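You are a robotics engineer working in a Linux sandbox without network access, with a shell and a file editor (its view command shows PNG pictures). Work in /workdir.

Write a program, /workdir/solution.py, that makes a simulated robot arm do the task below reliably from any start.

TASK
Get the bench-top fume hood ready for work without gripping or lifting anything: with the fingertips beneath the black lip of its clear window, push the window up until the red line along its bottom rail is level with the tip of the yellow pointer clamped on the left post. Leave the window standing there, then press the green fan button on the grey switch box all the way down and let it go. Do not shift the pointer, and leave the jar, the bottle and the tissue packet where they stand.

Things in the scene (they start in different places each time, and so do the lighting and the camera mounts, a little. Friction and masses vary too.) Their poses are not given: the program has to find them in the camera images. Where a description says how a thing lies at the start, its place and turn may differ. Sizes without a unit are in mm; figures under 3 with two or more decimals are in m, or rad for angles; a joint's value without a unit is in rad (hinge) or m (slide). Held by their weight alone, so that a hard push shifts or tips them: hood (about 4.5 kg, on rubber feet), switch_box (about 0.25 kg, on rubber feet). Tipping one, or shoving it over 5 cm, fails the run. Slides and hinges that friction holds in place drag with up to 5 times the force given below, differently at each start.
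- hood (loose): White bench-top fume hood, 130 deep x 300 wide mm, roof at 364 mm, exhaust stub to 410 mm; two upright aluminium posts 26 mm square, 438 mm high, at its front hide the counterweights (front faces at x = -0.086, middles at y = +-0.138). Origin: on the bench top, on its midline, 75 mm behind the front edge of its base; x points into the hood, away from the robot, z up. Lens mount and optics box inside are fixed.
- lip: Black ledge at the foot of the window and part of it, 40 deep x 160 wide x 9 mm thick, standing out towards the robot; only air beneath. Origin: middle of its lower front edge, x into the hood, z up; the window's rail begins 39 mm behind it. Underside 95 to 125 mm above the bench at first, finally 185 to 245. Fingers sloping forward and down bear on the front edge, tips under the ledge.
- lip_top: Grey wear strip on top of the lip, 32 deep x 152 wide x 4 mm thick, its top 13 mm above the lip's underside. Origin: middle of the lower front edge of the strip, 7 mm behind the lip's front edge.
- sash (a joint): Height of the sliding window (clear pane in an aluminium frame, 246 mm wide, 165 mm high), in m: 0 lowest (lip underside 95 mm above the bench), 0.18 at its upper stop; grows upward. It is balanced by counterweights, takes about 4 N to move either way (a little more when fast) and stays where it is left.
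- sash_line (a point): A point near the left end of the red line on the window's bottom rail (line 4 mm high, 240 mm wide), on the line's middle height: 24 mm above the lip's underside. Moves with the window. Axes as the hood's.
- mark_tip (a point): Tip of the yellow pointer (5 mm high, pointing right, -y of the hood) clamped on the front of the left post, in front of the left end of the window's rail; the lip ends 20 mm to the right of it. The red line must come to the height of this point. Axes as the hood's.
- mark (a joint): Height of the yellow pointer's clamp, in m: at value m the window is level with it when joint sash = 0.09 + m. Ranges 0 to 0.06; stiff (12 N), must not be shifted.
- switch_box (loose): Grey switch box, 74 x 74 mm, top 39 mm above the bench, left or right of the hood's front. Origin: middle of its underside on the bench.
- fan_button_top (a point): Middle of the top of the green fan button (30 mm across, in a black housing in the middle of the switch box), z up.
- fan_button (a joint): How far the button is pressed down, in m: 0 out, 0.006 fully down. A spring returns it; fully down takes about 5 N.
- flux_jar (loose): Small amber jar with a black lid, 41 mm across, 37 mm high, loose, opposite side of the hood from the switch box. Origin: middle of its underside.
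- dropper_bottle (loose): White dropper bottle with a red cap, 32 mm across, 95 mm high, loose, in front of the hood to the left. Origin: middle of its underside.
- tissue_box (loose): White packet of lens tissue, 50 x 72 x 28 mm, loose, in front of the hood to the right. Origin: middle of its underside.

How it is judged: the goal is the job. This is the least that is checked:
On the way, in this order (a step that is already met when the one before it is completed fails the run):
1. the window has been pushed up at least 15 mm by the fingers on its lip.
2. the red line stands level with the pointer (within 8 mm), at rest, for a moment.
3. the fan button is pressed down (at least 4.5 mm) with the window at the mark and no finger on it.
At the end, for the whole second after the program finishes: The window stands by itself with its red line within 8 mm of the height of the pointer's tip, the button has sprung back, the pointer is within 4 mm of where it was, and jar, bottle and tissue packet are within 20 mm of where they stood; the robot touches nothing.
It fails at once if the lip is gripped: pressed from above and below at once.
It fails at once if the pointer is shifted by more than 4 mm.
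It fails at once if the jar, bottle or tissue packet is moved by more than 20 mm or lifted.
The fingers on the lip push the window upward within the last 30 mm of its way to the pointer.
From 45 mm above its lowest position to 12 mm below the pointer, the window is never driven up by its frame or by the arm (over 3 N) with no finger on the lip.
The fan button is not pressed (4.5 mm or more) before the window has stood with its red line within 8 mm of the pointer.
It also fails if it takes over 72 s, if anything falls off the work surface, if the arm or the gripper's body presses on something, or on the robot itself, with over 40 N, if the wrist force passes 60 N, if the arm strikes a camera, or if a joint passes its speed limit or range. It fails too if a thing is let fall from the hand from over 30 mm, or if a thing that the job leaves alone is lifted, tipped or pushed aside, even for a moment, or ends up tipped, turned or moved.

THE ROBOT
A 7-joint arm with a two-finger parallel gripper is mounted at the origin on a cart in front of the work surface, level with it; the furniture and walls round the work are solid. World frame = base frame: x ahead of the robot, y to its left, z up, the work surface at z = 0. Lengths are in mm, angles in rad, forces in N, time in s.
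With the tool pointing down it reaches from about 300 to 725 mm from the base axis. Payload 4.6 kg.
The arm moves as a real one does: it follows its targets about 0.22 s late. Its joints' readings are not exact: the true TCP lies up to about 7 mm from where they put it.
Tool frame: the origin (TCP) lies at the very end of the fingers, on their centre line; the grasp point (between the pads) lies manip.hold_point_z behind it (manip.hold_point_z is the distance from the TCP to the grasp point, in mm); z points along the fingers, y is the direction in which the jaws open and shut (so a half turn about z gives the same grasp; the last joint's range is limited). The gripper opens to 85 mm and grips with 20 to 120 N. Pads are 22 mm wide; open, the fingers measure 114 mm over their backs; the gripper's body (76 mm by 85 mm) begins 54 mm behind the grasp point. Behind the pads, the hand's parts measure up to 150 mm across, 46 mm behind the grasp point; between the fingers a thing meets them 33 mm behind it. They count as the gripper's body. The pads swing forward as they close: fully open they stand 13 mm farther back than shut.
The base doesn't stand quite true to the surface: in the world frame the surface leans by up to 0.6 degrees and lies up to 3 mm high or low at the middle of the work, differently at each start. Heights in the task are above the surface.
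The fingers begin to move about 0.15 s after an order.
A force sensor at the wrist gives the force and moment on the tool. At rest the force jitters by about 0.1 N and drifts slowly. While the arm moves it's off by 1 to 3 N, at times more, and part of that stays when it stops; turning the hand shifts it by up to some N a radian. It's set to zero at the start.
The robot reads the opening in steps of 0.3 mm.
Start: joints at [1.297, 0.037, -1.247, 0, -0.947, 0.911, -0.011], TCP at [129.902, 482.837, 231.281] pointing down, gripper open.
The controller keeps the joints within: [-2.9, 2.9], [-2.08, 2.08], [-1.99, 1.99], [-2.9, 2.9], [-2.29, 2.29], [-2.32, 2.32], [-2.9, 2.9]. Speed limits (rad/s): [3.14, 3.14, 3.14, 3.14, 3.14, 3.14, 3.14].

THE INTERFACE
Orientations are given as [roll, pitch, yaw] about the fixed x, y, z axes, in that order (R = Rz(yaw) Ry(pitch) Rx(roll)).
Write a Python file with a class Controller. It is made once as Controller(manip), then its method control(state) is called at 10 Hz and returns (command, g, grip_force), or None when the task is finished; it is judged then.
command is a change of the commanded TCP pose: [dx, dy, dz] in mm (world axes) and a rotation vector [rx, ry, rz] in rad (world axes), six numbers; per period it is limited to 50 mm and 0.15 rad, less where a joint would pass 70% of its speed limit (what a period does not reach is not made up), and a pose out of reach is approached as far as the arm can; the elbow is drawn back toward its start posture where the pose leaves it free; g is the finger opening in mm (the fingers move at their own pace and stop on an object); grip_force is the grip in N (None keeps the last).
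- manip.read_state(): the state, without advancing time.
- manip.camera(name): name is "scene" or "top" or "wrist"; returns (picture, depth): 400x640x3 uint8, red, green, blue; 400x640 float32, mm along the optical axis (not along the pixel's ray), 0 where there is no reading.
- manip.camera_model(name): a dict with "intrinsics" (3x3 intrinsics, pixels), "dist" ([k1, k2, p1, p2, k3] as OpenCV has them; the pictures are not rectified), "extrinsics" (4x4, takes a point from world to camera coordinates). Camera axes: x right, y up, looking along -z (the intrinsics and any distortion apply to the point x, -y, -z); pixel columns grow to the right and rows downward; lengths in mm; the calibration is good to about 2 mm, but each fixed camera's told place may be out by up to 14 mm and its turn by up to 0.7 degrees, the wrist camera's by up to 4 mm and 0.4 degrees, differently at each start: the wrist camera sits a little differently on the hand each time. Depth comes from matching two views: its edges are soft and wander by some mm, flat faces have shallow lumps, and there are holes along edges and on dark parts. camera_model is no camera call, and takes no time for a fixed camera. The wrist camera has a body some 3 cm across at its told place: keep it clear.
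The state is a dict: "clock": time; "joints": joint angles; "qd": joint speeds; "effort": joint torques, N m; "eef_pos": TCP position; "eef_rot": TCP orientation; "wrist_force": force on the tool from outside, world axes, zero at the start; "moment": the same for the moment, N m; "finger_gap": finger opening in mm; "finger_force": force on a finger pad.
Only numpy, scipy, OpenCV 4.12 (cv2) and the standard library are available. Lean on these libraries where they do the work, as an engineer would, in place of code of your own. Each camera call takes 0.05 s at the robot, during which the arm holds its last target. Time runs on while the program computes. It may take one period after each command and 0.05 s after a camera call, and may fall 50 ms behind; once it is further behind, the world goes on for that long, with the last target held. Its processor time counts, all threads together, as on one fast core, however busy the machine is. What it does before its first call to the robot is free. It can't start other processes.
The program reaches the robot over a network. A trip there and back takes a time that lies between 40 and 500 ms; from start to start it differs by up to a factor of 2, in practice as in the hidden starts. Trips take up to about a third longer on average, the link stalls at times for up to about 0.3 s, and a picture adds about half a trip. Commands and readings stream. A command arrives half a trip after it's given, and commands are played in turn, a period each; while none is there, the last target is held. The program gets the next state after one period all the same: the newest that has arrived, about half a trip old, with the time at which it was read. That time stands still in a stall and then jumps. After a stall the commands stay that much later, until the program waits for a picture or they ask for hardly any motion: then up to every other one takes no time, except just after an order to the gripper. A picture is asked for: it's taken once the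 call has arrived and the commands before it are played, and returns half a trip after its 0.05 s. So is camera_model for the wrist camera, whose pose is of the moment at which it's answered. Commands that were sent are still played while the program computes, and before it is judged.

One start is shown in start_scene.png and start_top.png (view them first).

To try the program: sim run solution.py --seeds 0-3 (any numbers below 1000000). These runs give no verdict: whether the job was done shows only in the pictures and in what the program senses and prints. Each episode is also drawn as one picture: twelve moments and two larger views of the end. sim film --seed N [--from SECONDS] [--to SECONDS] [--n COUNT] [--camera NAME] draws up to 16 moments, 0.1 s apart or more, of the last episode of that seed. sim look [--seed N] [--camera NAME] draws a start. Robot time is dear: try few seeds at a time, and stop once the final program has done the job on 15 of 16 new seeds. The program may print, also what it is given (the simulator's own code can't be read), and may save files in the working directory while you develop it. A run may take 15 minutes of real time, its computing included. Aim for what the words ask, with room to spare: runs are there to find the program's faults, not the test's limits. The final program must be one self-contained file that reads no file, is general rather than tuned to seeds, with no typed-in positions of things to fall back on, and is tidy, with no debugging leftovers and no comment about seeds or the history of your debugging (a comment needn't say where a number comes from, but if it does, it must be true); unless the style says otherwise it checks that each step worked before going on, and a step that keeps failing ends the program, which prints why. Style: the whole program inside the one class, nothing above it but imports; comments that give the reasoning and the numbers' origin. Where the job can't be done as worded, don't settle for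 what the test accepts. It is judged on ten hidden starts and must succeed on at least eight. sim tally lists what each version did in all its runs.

View /workdir/start_scene.png

View /workdir/start_top.png

```bash
cd /workdir; ls -la; sim --help; sim run --help; sim look --help; sim film --help; python3 -V; nproc
```

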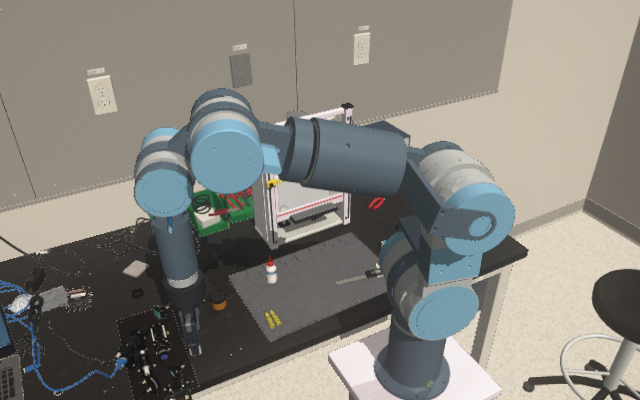

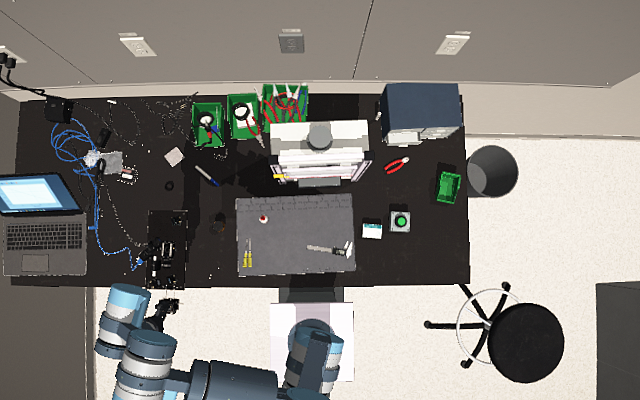

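```text
total 740
drwxr-xr-x  3 agent agent   4096 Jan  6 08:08 .
drwxr-xr-x 23 root  root    4096 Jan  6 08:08 ..
drwxr-xr-x  2 agent agent   4096 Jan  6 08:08 pics
-rw-r--r--  1 agent agent 368757 Jan  1  1970 start_scene.png
-rw-r--r--  1 agent agent 371914 Jan  1  1970 start_top.png
usage: sim [-h] {run,look,film,tally} ...

positional arguments:
  {run,look,film,tally}

options:
  -h, --help            show this help message and exit
usage: sim run [-h] [--seeds SEEDS] [--film] program

positional arguments:
  program

options:
  -h, --help     show this help message and exit
  --seeds SEEDS
  --film
usage: sim look [-h] [--seed SEED] [--camera CAMERA]

options:
  -h, --help       show this help message and exit
  --seed SEED
  --camera CAMERA
usage: sim film [-h] [--seed SEED] [--from START] [--to STOP] [--n N]
                [--camera CAMERA]

options:
  -h, --help       show this help message and exit
  --seed SEED
  --from START
  --to STOP
  --n N
  --camera CAMERA
Python 3.13.15
4
```

```bash
cd /workdir; sim look --seed 1 --camera top; sim look --seed 2 --camera top; sim look --seed 1 --camera wrist; sim look --seed 3; ls pics; python3 -c "import cv2, scipy, numpy; print(cv2.__version__, scipy.__version__, numpy.__version__)"; python3 -c "import matplotlib"; sim tally
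```

```text
picture: /workdir/pics/look_1.png
picture: /workdir/pics/look_2.png
picture: /workdir/pics/look_3.png
picture: /workdir/pics/look_4.png
look_1.png
look_2.png
look_3.png
look_4.png
4.12.0 1.16.1 2.3.5
no runs yet
Traceback (most recent call last):
  File "<string>", line 1, in <module>
    import matplotlib
ModuleNotFoundError: No module named 'matplotlib'
```

View /workdir/pics/look_1.png

View /workdir/pics/look_2.png

View /workdir/pics/look_3.png

View /workdir/pics/look_4.png

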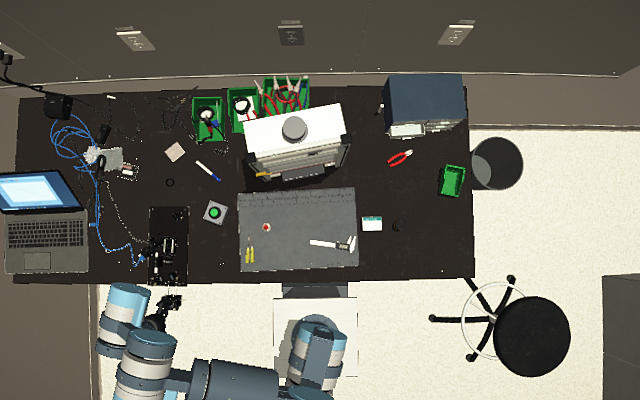

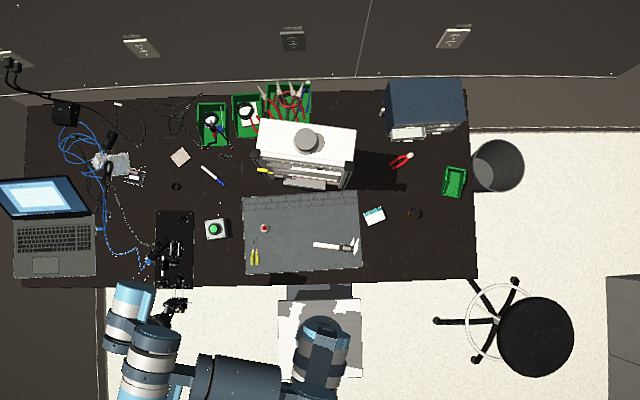

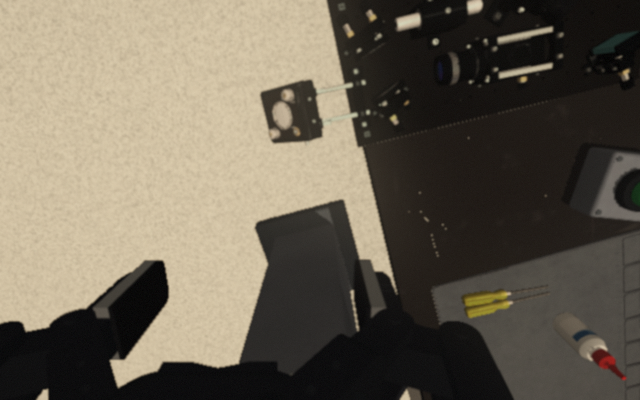

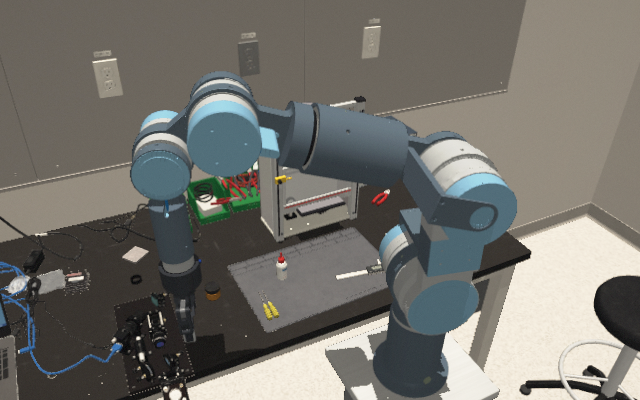

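```bash
cd /workdir; mkdir -p data; cat > probe0.py <<'E'
import numpy as np, pickle, time, os
class Controller:
    def __init__(s, manip):
        s.m=manip; s.n=0
        print([a for a in dir(manip) if not a.startswith('_')], manip.hold_point_z)
    def control(s, st):
        np.set_printoptions(precision=3, suppress=True)
        print(st)
        d={'st':st}
        for c in ('top','scene','wrist'):
            d[c]=s.m.camera(c)+(s.m.camera_model(c),)
            print(c,d[c][2], s.m.read_state()['clock'])
        k=len([f for f in os.listdir('data') if f.startswith('p0_')])
        pickle.dump(d,open(f'data/p0_{k}.pkl','wb'))
        return None
E
sim run probe0.py --seeds 0-1; ls data pics
```

```text
seed 0: ran (1.97 s)
  peaks (forces smoothed over 0.04 s; joint_speed as a share of its limit): {'wrist_N': 0.03, 'joint_speed': 0.0}
  printed:
    ['Unreachable', 'camera', 'camera_model', 'hold_point_z', 'read_state'] 18.700000000000003
    {'clock': 0.0, 'joints': array([ 1.297,  0.037, -1.247,  0.   , -0.947,  0.911, -0.011]), 'qd': array([-0.001, -0.001, -0.   ,  0.   ,  0.   ,  0.001,  0.   ]), 'effort': array([ -0.08 , -56.273,  52.647,  -2.442,   5.179,   0.074,   0.024]), 'eef_pos': array([129.843, 482.722, 231.142]), 'eef_rot': array([-3.142,  0.   ,  1.308]), 'wrist_force': array([0., 0., 0.]), 'moment': array([-0.003, -0.002, -0.005]), 'finger_force': 0.0, 'finger_gap': 85.43999999999998}
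    top {'intrinsics': array([[425.266,   0.   , 317.722],
           [  0.   , 425.266, 201.942],
           [  0.   ,   0.   ,   1.   ]]), 'dist': array([-0.106,  0.   ,  0.   ,  0.   ,  0.   ]), 'extrinsics': array([[   -0.003,    -1.   ,    -0.005,     8.045],
           [    0.996,    -0.003,     0.091,  -546.171],
           [   -0.091,    -0.004,     0.996, -1581.288],
           [    0.   ,     0.   ,     0.   ,     1.   ]])} 0.1417
    scene {'intrinsics': array([[522.61 ,   0.   , 318.587],
           [  0.   , 522.61 , 201.952],
           [  0.   ,   0.   ,   1.   ]]), 'dist': array([-0.067,  0.   ,  0.   ,  0.   ,  0.   ]), 'extrinsics': array([[   -0.483,    -0.875,    -0.032,   214.968],
           [    0.48 ,    -0.295,     0.826,  -379.878],
           [   -0.732,     0.384,     0.562, -1274.863],
           [    0.   ,     0.   ,     0.   ,     1.   ]])} 0.3417
    wrist {'intrinsics': array([[319.537,   0.   , 319.027],
           [  0.   , 319.537, 198.82 ],
           [  0.   ,   0.   ,   1.   ]]), 'dist': array([-0.011,  0.   ,  0.   ,  0.   ,  0.   ]), 'extrinsics': array([[   0.966,   -0.26 ,   -0.001,  -21.363],
           [   0.248,    0.922,   -0.298, -438.829],
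           [   0.078,    0.287,    0.955, -527.928],
           [   0.   ,    0.   ,    0.   ,    1.   ]])} 0.625
seed 1: ran (1.84 s)
  peaks (forces smoothed over 0.04 s; joint_speed as a share of its limit): {'wrist_N': 0.05, 'joint_speed': 0.0}
  printed:
    ['Unreachable', 'camera', 'camera_model', 'hold_point_z', 'read_state'] 18.700000000000003
    {'clock': 0.0, 'joints': array([ 1.297,  0.037, -1.247,  0.   , -0.947,  0.911, -0.011]), 'qd': array([-0.001, -0.001,  0.001,  0.001,  0.001,  0.001,  0.   ]), 'effort': array([ -0.452, -55.719,  48.267,  -2.459,   7.043,   0.056,   0.023]), 'eef_pos': array([129.822, 482.654, 231.044]), 'eef_rot': array([-3.142,  0.001,  1.308]), 'wrist_force': array([0., 0., 0.]), 'moment': array([ 0.004, -0.01 ,  0.003]), 'finger_force': 0.0, 'finger_gap': 85.43999999999998}
    top {'intrinsics': array([[425.266,   0.   , 317.722],
           [  0.   , 425.266, 201.942],
           [  0.   ,   0.   ,   1.   ]]), 'dist': array([-0.106,  0.   ,  0.   ,  0.   ,  0.   ]), 'extrinsics': array([[   -0.019,    -1.   ,    -0.   ,     9.748],
           [    0.998,    -0.019,     0.062,  -501.111],
           [   -0.062,     0.001,     0.998, -1583.928],
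           [    0.   ,     0.   ,     0.   ,     1.   ]])} 0.125
    scene {'intrinsics': array([[522.61 ,   0.   , 318.587],
           [  0.   , 522.61 , 201.952],
           [  0.   ,   0.   ,   1.   ]]), 'dist': array([-0.067,  0.   ,  0.   ,  0.   ,  0.   ]), 'extrinsics': array([[   -0.451,    -0.893,    -0.004,   254.527],
           [    0.497,    -0.255,     0.829,  -399.687],
           [   -0.741,     0.371,     0.559, -1258.097],
           [    0.   ,     0.   ,     0.   ,     1.   ]])} 0.2833
    wrist {'intrinsics': array([[319.537,   0.   , 319.027],
           [  0.   , 319.537, 198.82 ],
           [  0.   ,   0.   ,   1.   ]]), 'dist': array([-0.011,  0.   ,  0.   ,  0.   ,  0.   ]), 'extrinsics': array([[   0.966,   -0.26 ,   -0.001,  -21.36 ],
           [   0.248,    0.922,   -0.298, -438.769],
           [   0.078,    0.287,    0.955, -527.865],
           [   0.   ,    0.   ,    0.   ,    1.   ]])} 0.5083
2 run
data:
p0_0.pkl
p0_1.pkl

pics:
look_1.png
look_2.png
look_3.png
look_4.png
```

```bash
cd /workdir; cat > util.py <<'E'
import numpy as np, cv2, pickle
from scipy.spatial.transform import Rotation as Rot
np.set_printoptions(precision=3, suppress=True, linewidth=160)
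def cloud(depth, cm):
    h,w=depth.shape
    uv=np.stack(np.meshgrid(np.arange(w),np.arange(h)),-1).reshape(-1,1,2).astype(np.float32)
    n=cv2.undistortPoints(uv,cm['intrinsics'],cm['dist']).reshape(h,w,2)
    p=np.stack([n[...,0]*depth,-n[...,1]*depth,-depth],-1)
    T=np.linalg.inv(cm['extrinsics'])
    P=p@T[:3,:3].T+T[:3,3]
    P[depth<=0]=np.nan
    return P
def cmap(a,lo,hi):
    b=np.clip((np.nan_to_num(a,nan=lo)-lo)/(hi-lo),0,1)
    c=cv2.applyColorMap((b*255).astype(np.uint8),cv2.COLORMAP_TURBO); c[np.isnan(a)]=0
    return c
E
cat > a0.py <<'E'
from util import *
rows=[]
for k in (0,1):
    d=pickle.load(open(f'data/p0_{k}.pkl','rb'))
    st=d['st']; T=np.eye(4); T[:3,:3]=Rot.from_euler('xyz',st['eef_rot']).as_matrix(); T[:3,3]=st['eef_pos']
    print(np.linalg.inv(T)@np.linalg.inv(d['wrist'][2]['extrinsics']))
    for c in ('top','scene'): print(np.linalg.inv(d[c][2]['extrinsics'])[:3,3])
    im,dep,cm=d['top']; P=cloud(dep,cm)
    sl=np.s_[70:290,180:470]
    rows.append(np.hstack([cv2.resize(x[sl],None,fx=3,fy=3,interpolation=cv2.INTER_NEAREST) for x in (im[...,::-1],cmap(P[...,2],-20,450))]))
    for (u,v) in [(320,150),(320,180),(400,221),(263,219),(372,230),(215,212),(320,136),(294,128),(165,250),(300,240),(320,280)]: print((u,v),P[v,u],im[v,u])
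cv2.imwrite('v.png',np.vstack(rows))
E
python3 a0.py
```

View /workdir/v.png

```text
[[  -0.       0.955    0.297   76.124]
 [   1.       0.       0.001   21.868]
 [   0.001    0.297   -0.955 -142.284]
 [   0.       0.       0.       1.   ]]
[ 402.46     1.628 1611.85 ]
[-619.439  592.687 1035.548]
(320, 150) [nan nan nan] [83 80 73]
(320, 180) [586.781 -10.123  -9.014] [26 24 22]
(400, 221) [ 423.393 -307.92    17.038] [45 43 40]
(263, 219) [441.497 210.397 -10.049] [108 110 105]
(372, 230) [ 391.713 -203.64    -1.513] [233 239 223]
(215, 212) [469.175 381.544  46.689] [ 76 213 100]
(320, 136) [678.888 -10.098 351.296] [254 255 253]
(294, 128) [695.17   65.602 392.094] [171 170 160]
(165, 250) [330.729 573.916  40.227] [18 14 13]
(300, 240) [359.134  70.214  -6.551] [115 118 109]
(320, 280) [nan nan nan] [47 41 37]
[[  -0.       0.955    0.297   76.1  ]
 [   1.       0.       0.001   21.867]
 [   0.001    0.297   -0.955 -142.306]
 [   0.       0.       0.       1.   ]]
[ 399.518   -0.625 1624.569]
[-647.428  565.636 1037.636]
(320, 150) [670.994  -2.515 370.272] [255 254 253]
(320, 180) [612.755  -2.47  143.433] [173 176 170]
(400, 221) [ 473.835 -307.909    4.537] [47 44 40]
(263, 219) [483.368 215.746   3.931] [119 116 116]
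(372, 230) [ 439.542 -197.521   24.883] [47 46 42]
(215, 212) [509.96  399.251  13.682] [48 44 41]
(320, 136) [712.986  -2.666 374.225] [254 254 251]
(294, 128) [739.147  75.795 370.209] [255 255 253]
(165, 250) [364.827 585.012  32.038] [70 65 60]
(300, 240) [403.106  73.938   8.8  ] [123 120 119]
(320, 280) [252.217  -1.335   5.748] [46 42 40]
```

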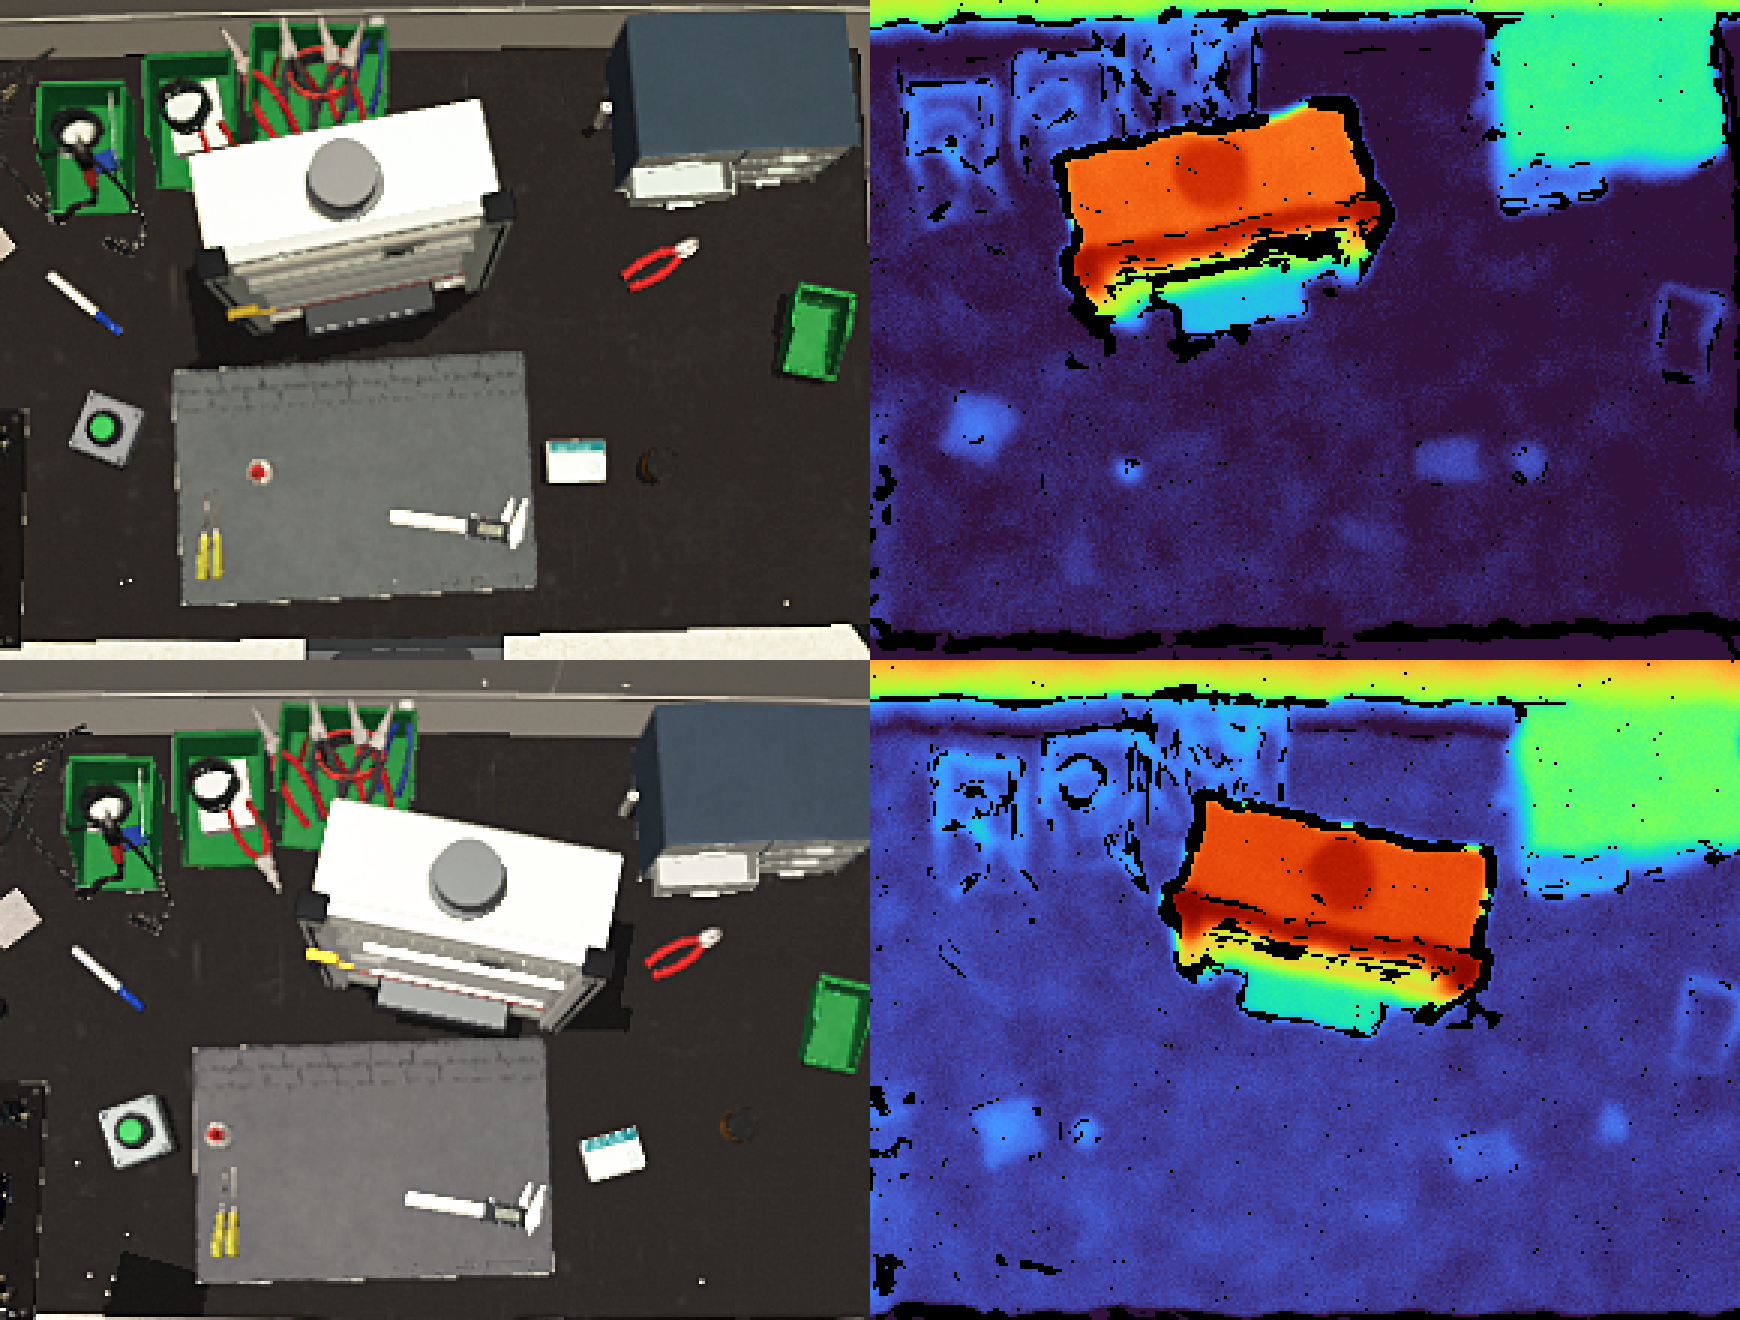

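```bash
cd /workdir; cat > base.txt <<'E'
import numpy as np, pickle, os, time
from scipy.spatial.transform import Rotation as Rot
class Base:
    tag='x'
    def __init__(s, manip):
        s.m=manip; s.gen=None; s.log=[]; s.pics=[]; s.g=0
        np.set_printoptions(precision=3, suppress=True, linewidth=150)
    def control(s, st):
        s.st=st
        if s.gen is None:
            s.p=np.array(st['eef_pos']); s.R=Rot.from_euler('xyz',st['eef_rot']); s.gen=s.run()
        s.log.append(dict(st,cp=s.p.copy(),cR=s.R.as_rotvec()))
        try: c=next(s.gen)
        except StopIteration:
            pickle.dump((s.log,s.pics),open(f'data/{s.tag}_{int(time.time()*1000)%10**8}.pkl','wb')); return None
        return c,s.g,None
    def step(s,p,R):
        c=np.r_[p-s.p,(R*s.R.inv()).as_rotvec()]; s.p=np.array(p,float); s.R=R; return c
    def move(s,p,R,v=200,w=0.7):
        p=np.array(p,float); p0,R0=s.p.copy(),s.R; rv=(R*R0.inv()).as_rotvec()
        n=int(max(np.linalg.norm(p-p0)/v,np.linalg.norm(rv)/w)*15)+2
        for i in range(1,n+1):
            t=i/n; t=t*t*(3-2*t)
            yield s.step(p0+t*(p-p0),Rot.from_rotvec(rv*t)*R0)
    def wait(s,n):
        for i in range(n): yield np.zeros(6)
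    def snap(s,*names):
        for c in names:
            im,d=s.m.camera(c); s.pics.append((c,im,d,s.m.camera_model(c),s.m.read_state()))
    @staticmethod
    def ori(yaw,slope):
        return Rot.from_euler('z',yaw)*Rot.from_euler('y',np.radians(slope-90))*Rot.from_euler('x',np.pi)
E
cat base.txt > probe1.py; cat >> probe1.py <<'E'
class Controller(Base):
    tag='p1'
    def run(s):
        s.snap('top')
        for p,y,sl in [((200,450,330),1.1,80),((380,280,330),0.6,65),((470,0,300),0,55),((480,0,280),0.2,45),((490,0,250),-0.15,40)]:
            yield from s.move(p,s.ori(y,sl)); yield from s.wait(8)
            print(s.st['clock'],s.st['joints'],s.st['eef_pos']-s.p,s.st['wrist_force'])
            s.snap('wrist','scene')
E
sim run probe1.py --seeds 0; ls pics data
```

```text
seed 0: ran (15.1 s)
  peaks (forces smoothed over 0.04 s; joint_speed as a share of its limit): {'wrist_N': 0.41, 'joint_speed': 0.67}
  printed:
    2.0417 [ 1.15  -0.151 -1.225 -0.009 -0.992  0.902  0.046] [0.006 0.19  0.051] [ 0.864 -0.205  0.564]
    5.325 [ 0.642 -0.542 -1.578 -0.018 -1.075  0.595  0.036] [0.04  0.159 0.135] [ 2.508 -1.636  1.863]
    9.0167 [-0.029 -0.81  -1.868  0.017 -1.117  0.355 -0.026] [0.046 0.149 0.198] [ 3.189 -3.894  2.773]
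    11.075 [-0.553 -0.848 -1.984  0.513 -1.448 -0.049 -0.681] [0.127 0.011 0.214] [ 2.305 -3.24   3.3  ]
    13.2667 [ 0.413 -0.671 -1.987 -0.455 -1.818 -0.727  0.597] [-3.056 -0.946 -1.729] [ 2.457 -4.532  3.578]
seed 0 drawn, picture: /workdir/pics/film_3_0.png
1 run
data:
p0_0.pkl
p0_1.pkl
p1_23023803.pkl

pics:
film_3_0.png
look_1.png
look_2.png
look_3.png
look_4.png
```

View /workdir/pics/film_3_0.png

```bash
cd /workdir; cat > a1.py <<'E'
from util import *
import glob
log,pics=pickle.load(open(glob.glob('data/p1_*')[0],'rb'))
rows=[]
for i in (5,7,9):
    c,im,d,cm,st=pics[i]; d=d.copy(); d[d==0]=np.nan
    rows.append(np.hstack([im[...,::-1],cmap(d,50,500),pics[i+1][1][...,::-1]]))
cv2.imwrite('v.png',np.vstack(rows))
# product-of-exponentials fit with unknown link offsets
from scipy.optimize import least_squares
Q=np.array([l['joints'] for l in log]); P=np.array([l['eef_pos'] for l in log]); Rs=Rot.from_euler('xyz',[l['eef_rot'] for l in log])
import itertools
best=[]
for sg in itertools.product((1,-1),repeat=6):
  for a4,a7 in itertools.product('xz','xz'):
    ax=['z','y','y',a4,'y','y',a7]; s=(1,)+sg
    R=Rot.identity(len(Q[::8]))
    for j in range(7): R=R*Rot.from_euler(ax[j],s[j]*Q[::8,j])
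    D=R.inv()*Rs[::8]; best.append(((D*D.mean().inv()).magnitude().max(),ax,s,D.mean().as_matrix()))
best.sort(key=lambda t:t[0]); print(best[:3])
_,ax,s,_=best[0]
R=Rot.identity(len(Q)); A=[]
for j in range(7):
    R=R*Rot.from_euler(ax[j],s[j]*Q[:,j]); A.append(R.as_matrix())
A=np.concatenate([np.tile(np.eye(3),(len(Q),1,1))]+A,2).reshape(-1,24)
x,res,rk,sv=np.linalg.lstsq(A,P.ravel(),rcond=1e-6); print(x.reshape(8,3),rk,np.abs(A@x-P.ravel()).max())
E
python3 a1.py
```

View /workdir/v.png

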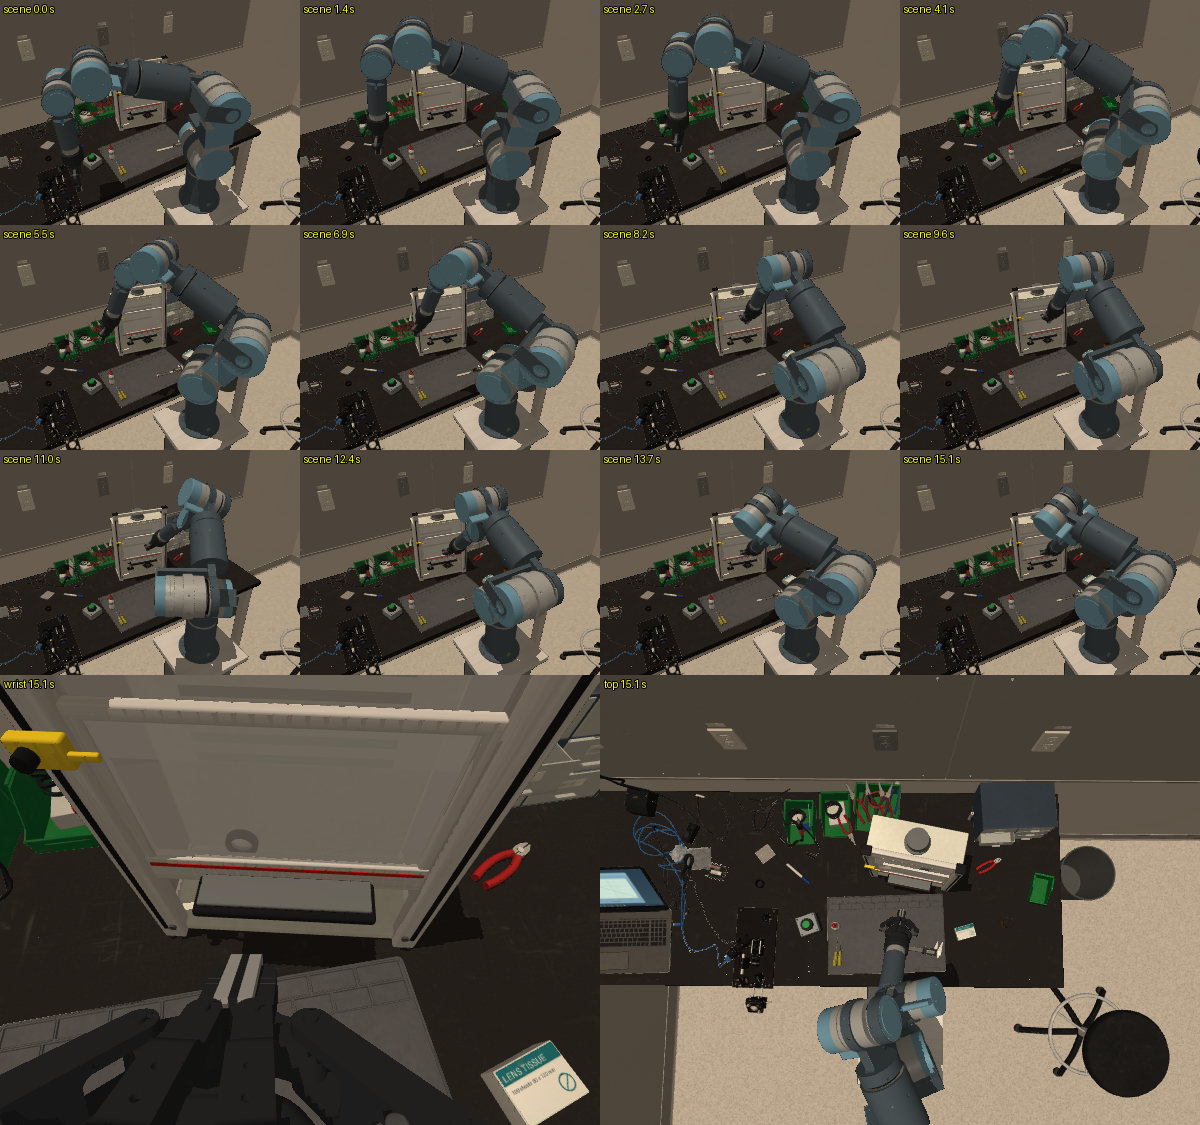

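```text
[(np.float64(9.17020834059001e-16), ['z', 'y', 'y', 'z', 'y', 'y', 'z'], (1, 1, -1, 1, -1, 1, 1), array([[-1.,  0.,  0.],
       [-0., -1., -0.],
       [ 0., -0.,  1.]])), (np.float64(0.31205273262321376), ['z', 'y', 'y', 'x', 'y', 'y', 'x'], (1, 1, 1, 1, 1, -1, 1), array([[-0.989,  0.02 ,  0.148],
       [-0.018, -1.   ,  0.02 ],
       [ 0.149,  0.018,  0.989]])), (np.float64(0.3998486688191425), ['z', 'y', 'y', 'x', 'y', 'y', 'x'], (1, 1, -1, -1, -1, 1, 1), array([[-0.999, -0.011, -0.03 ],
       [ 0.012, -1.   , -0.022],
       [-0.03 , -0.022,  0.999]]))]
[[ -0.      0.    147.645]
 [ -0.      4.28  147.645]
 [ -0.      4.28  277.35 ]
 [ -0.      4.28  197.93 ]
 [ -0.     -2.4   197.93 ]
 [ -0.     -2.4   139.3  ]
 [ -0.     -2.4   183.885]
 [ -0.     -0.    183.885]] 17 1.6768808563938364e-12
```

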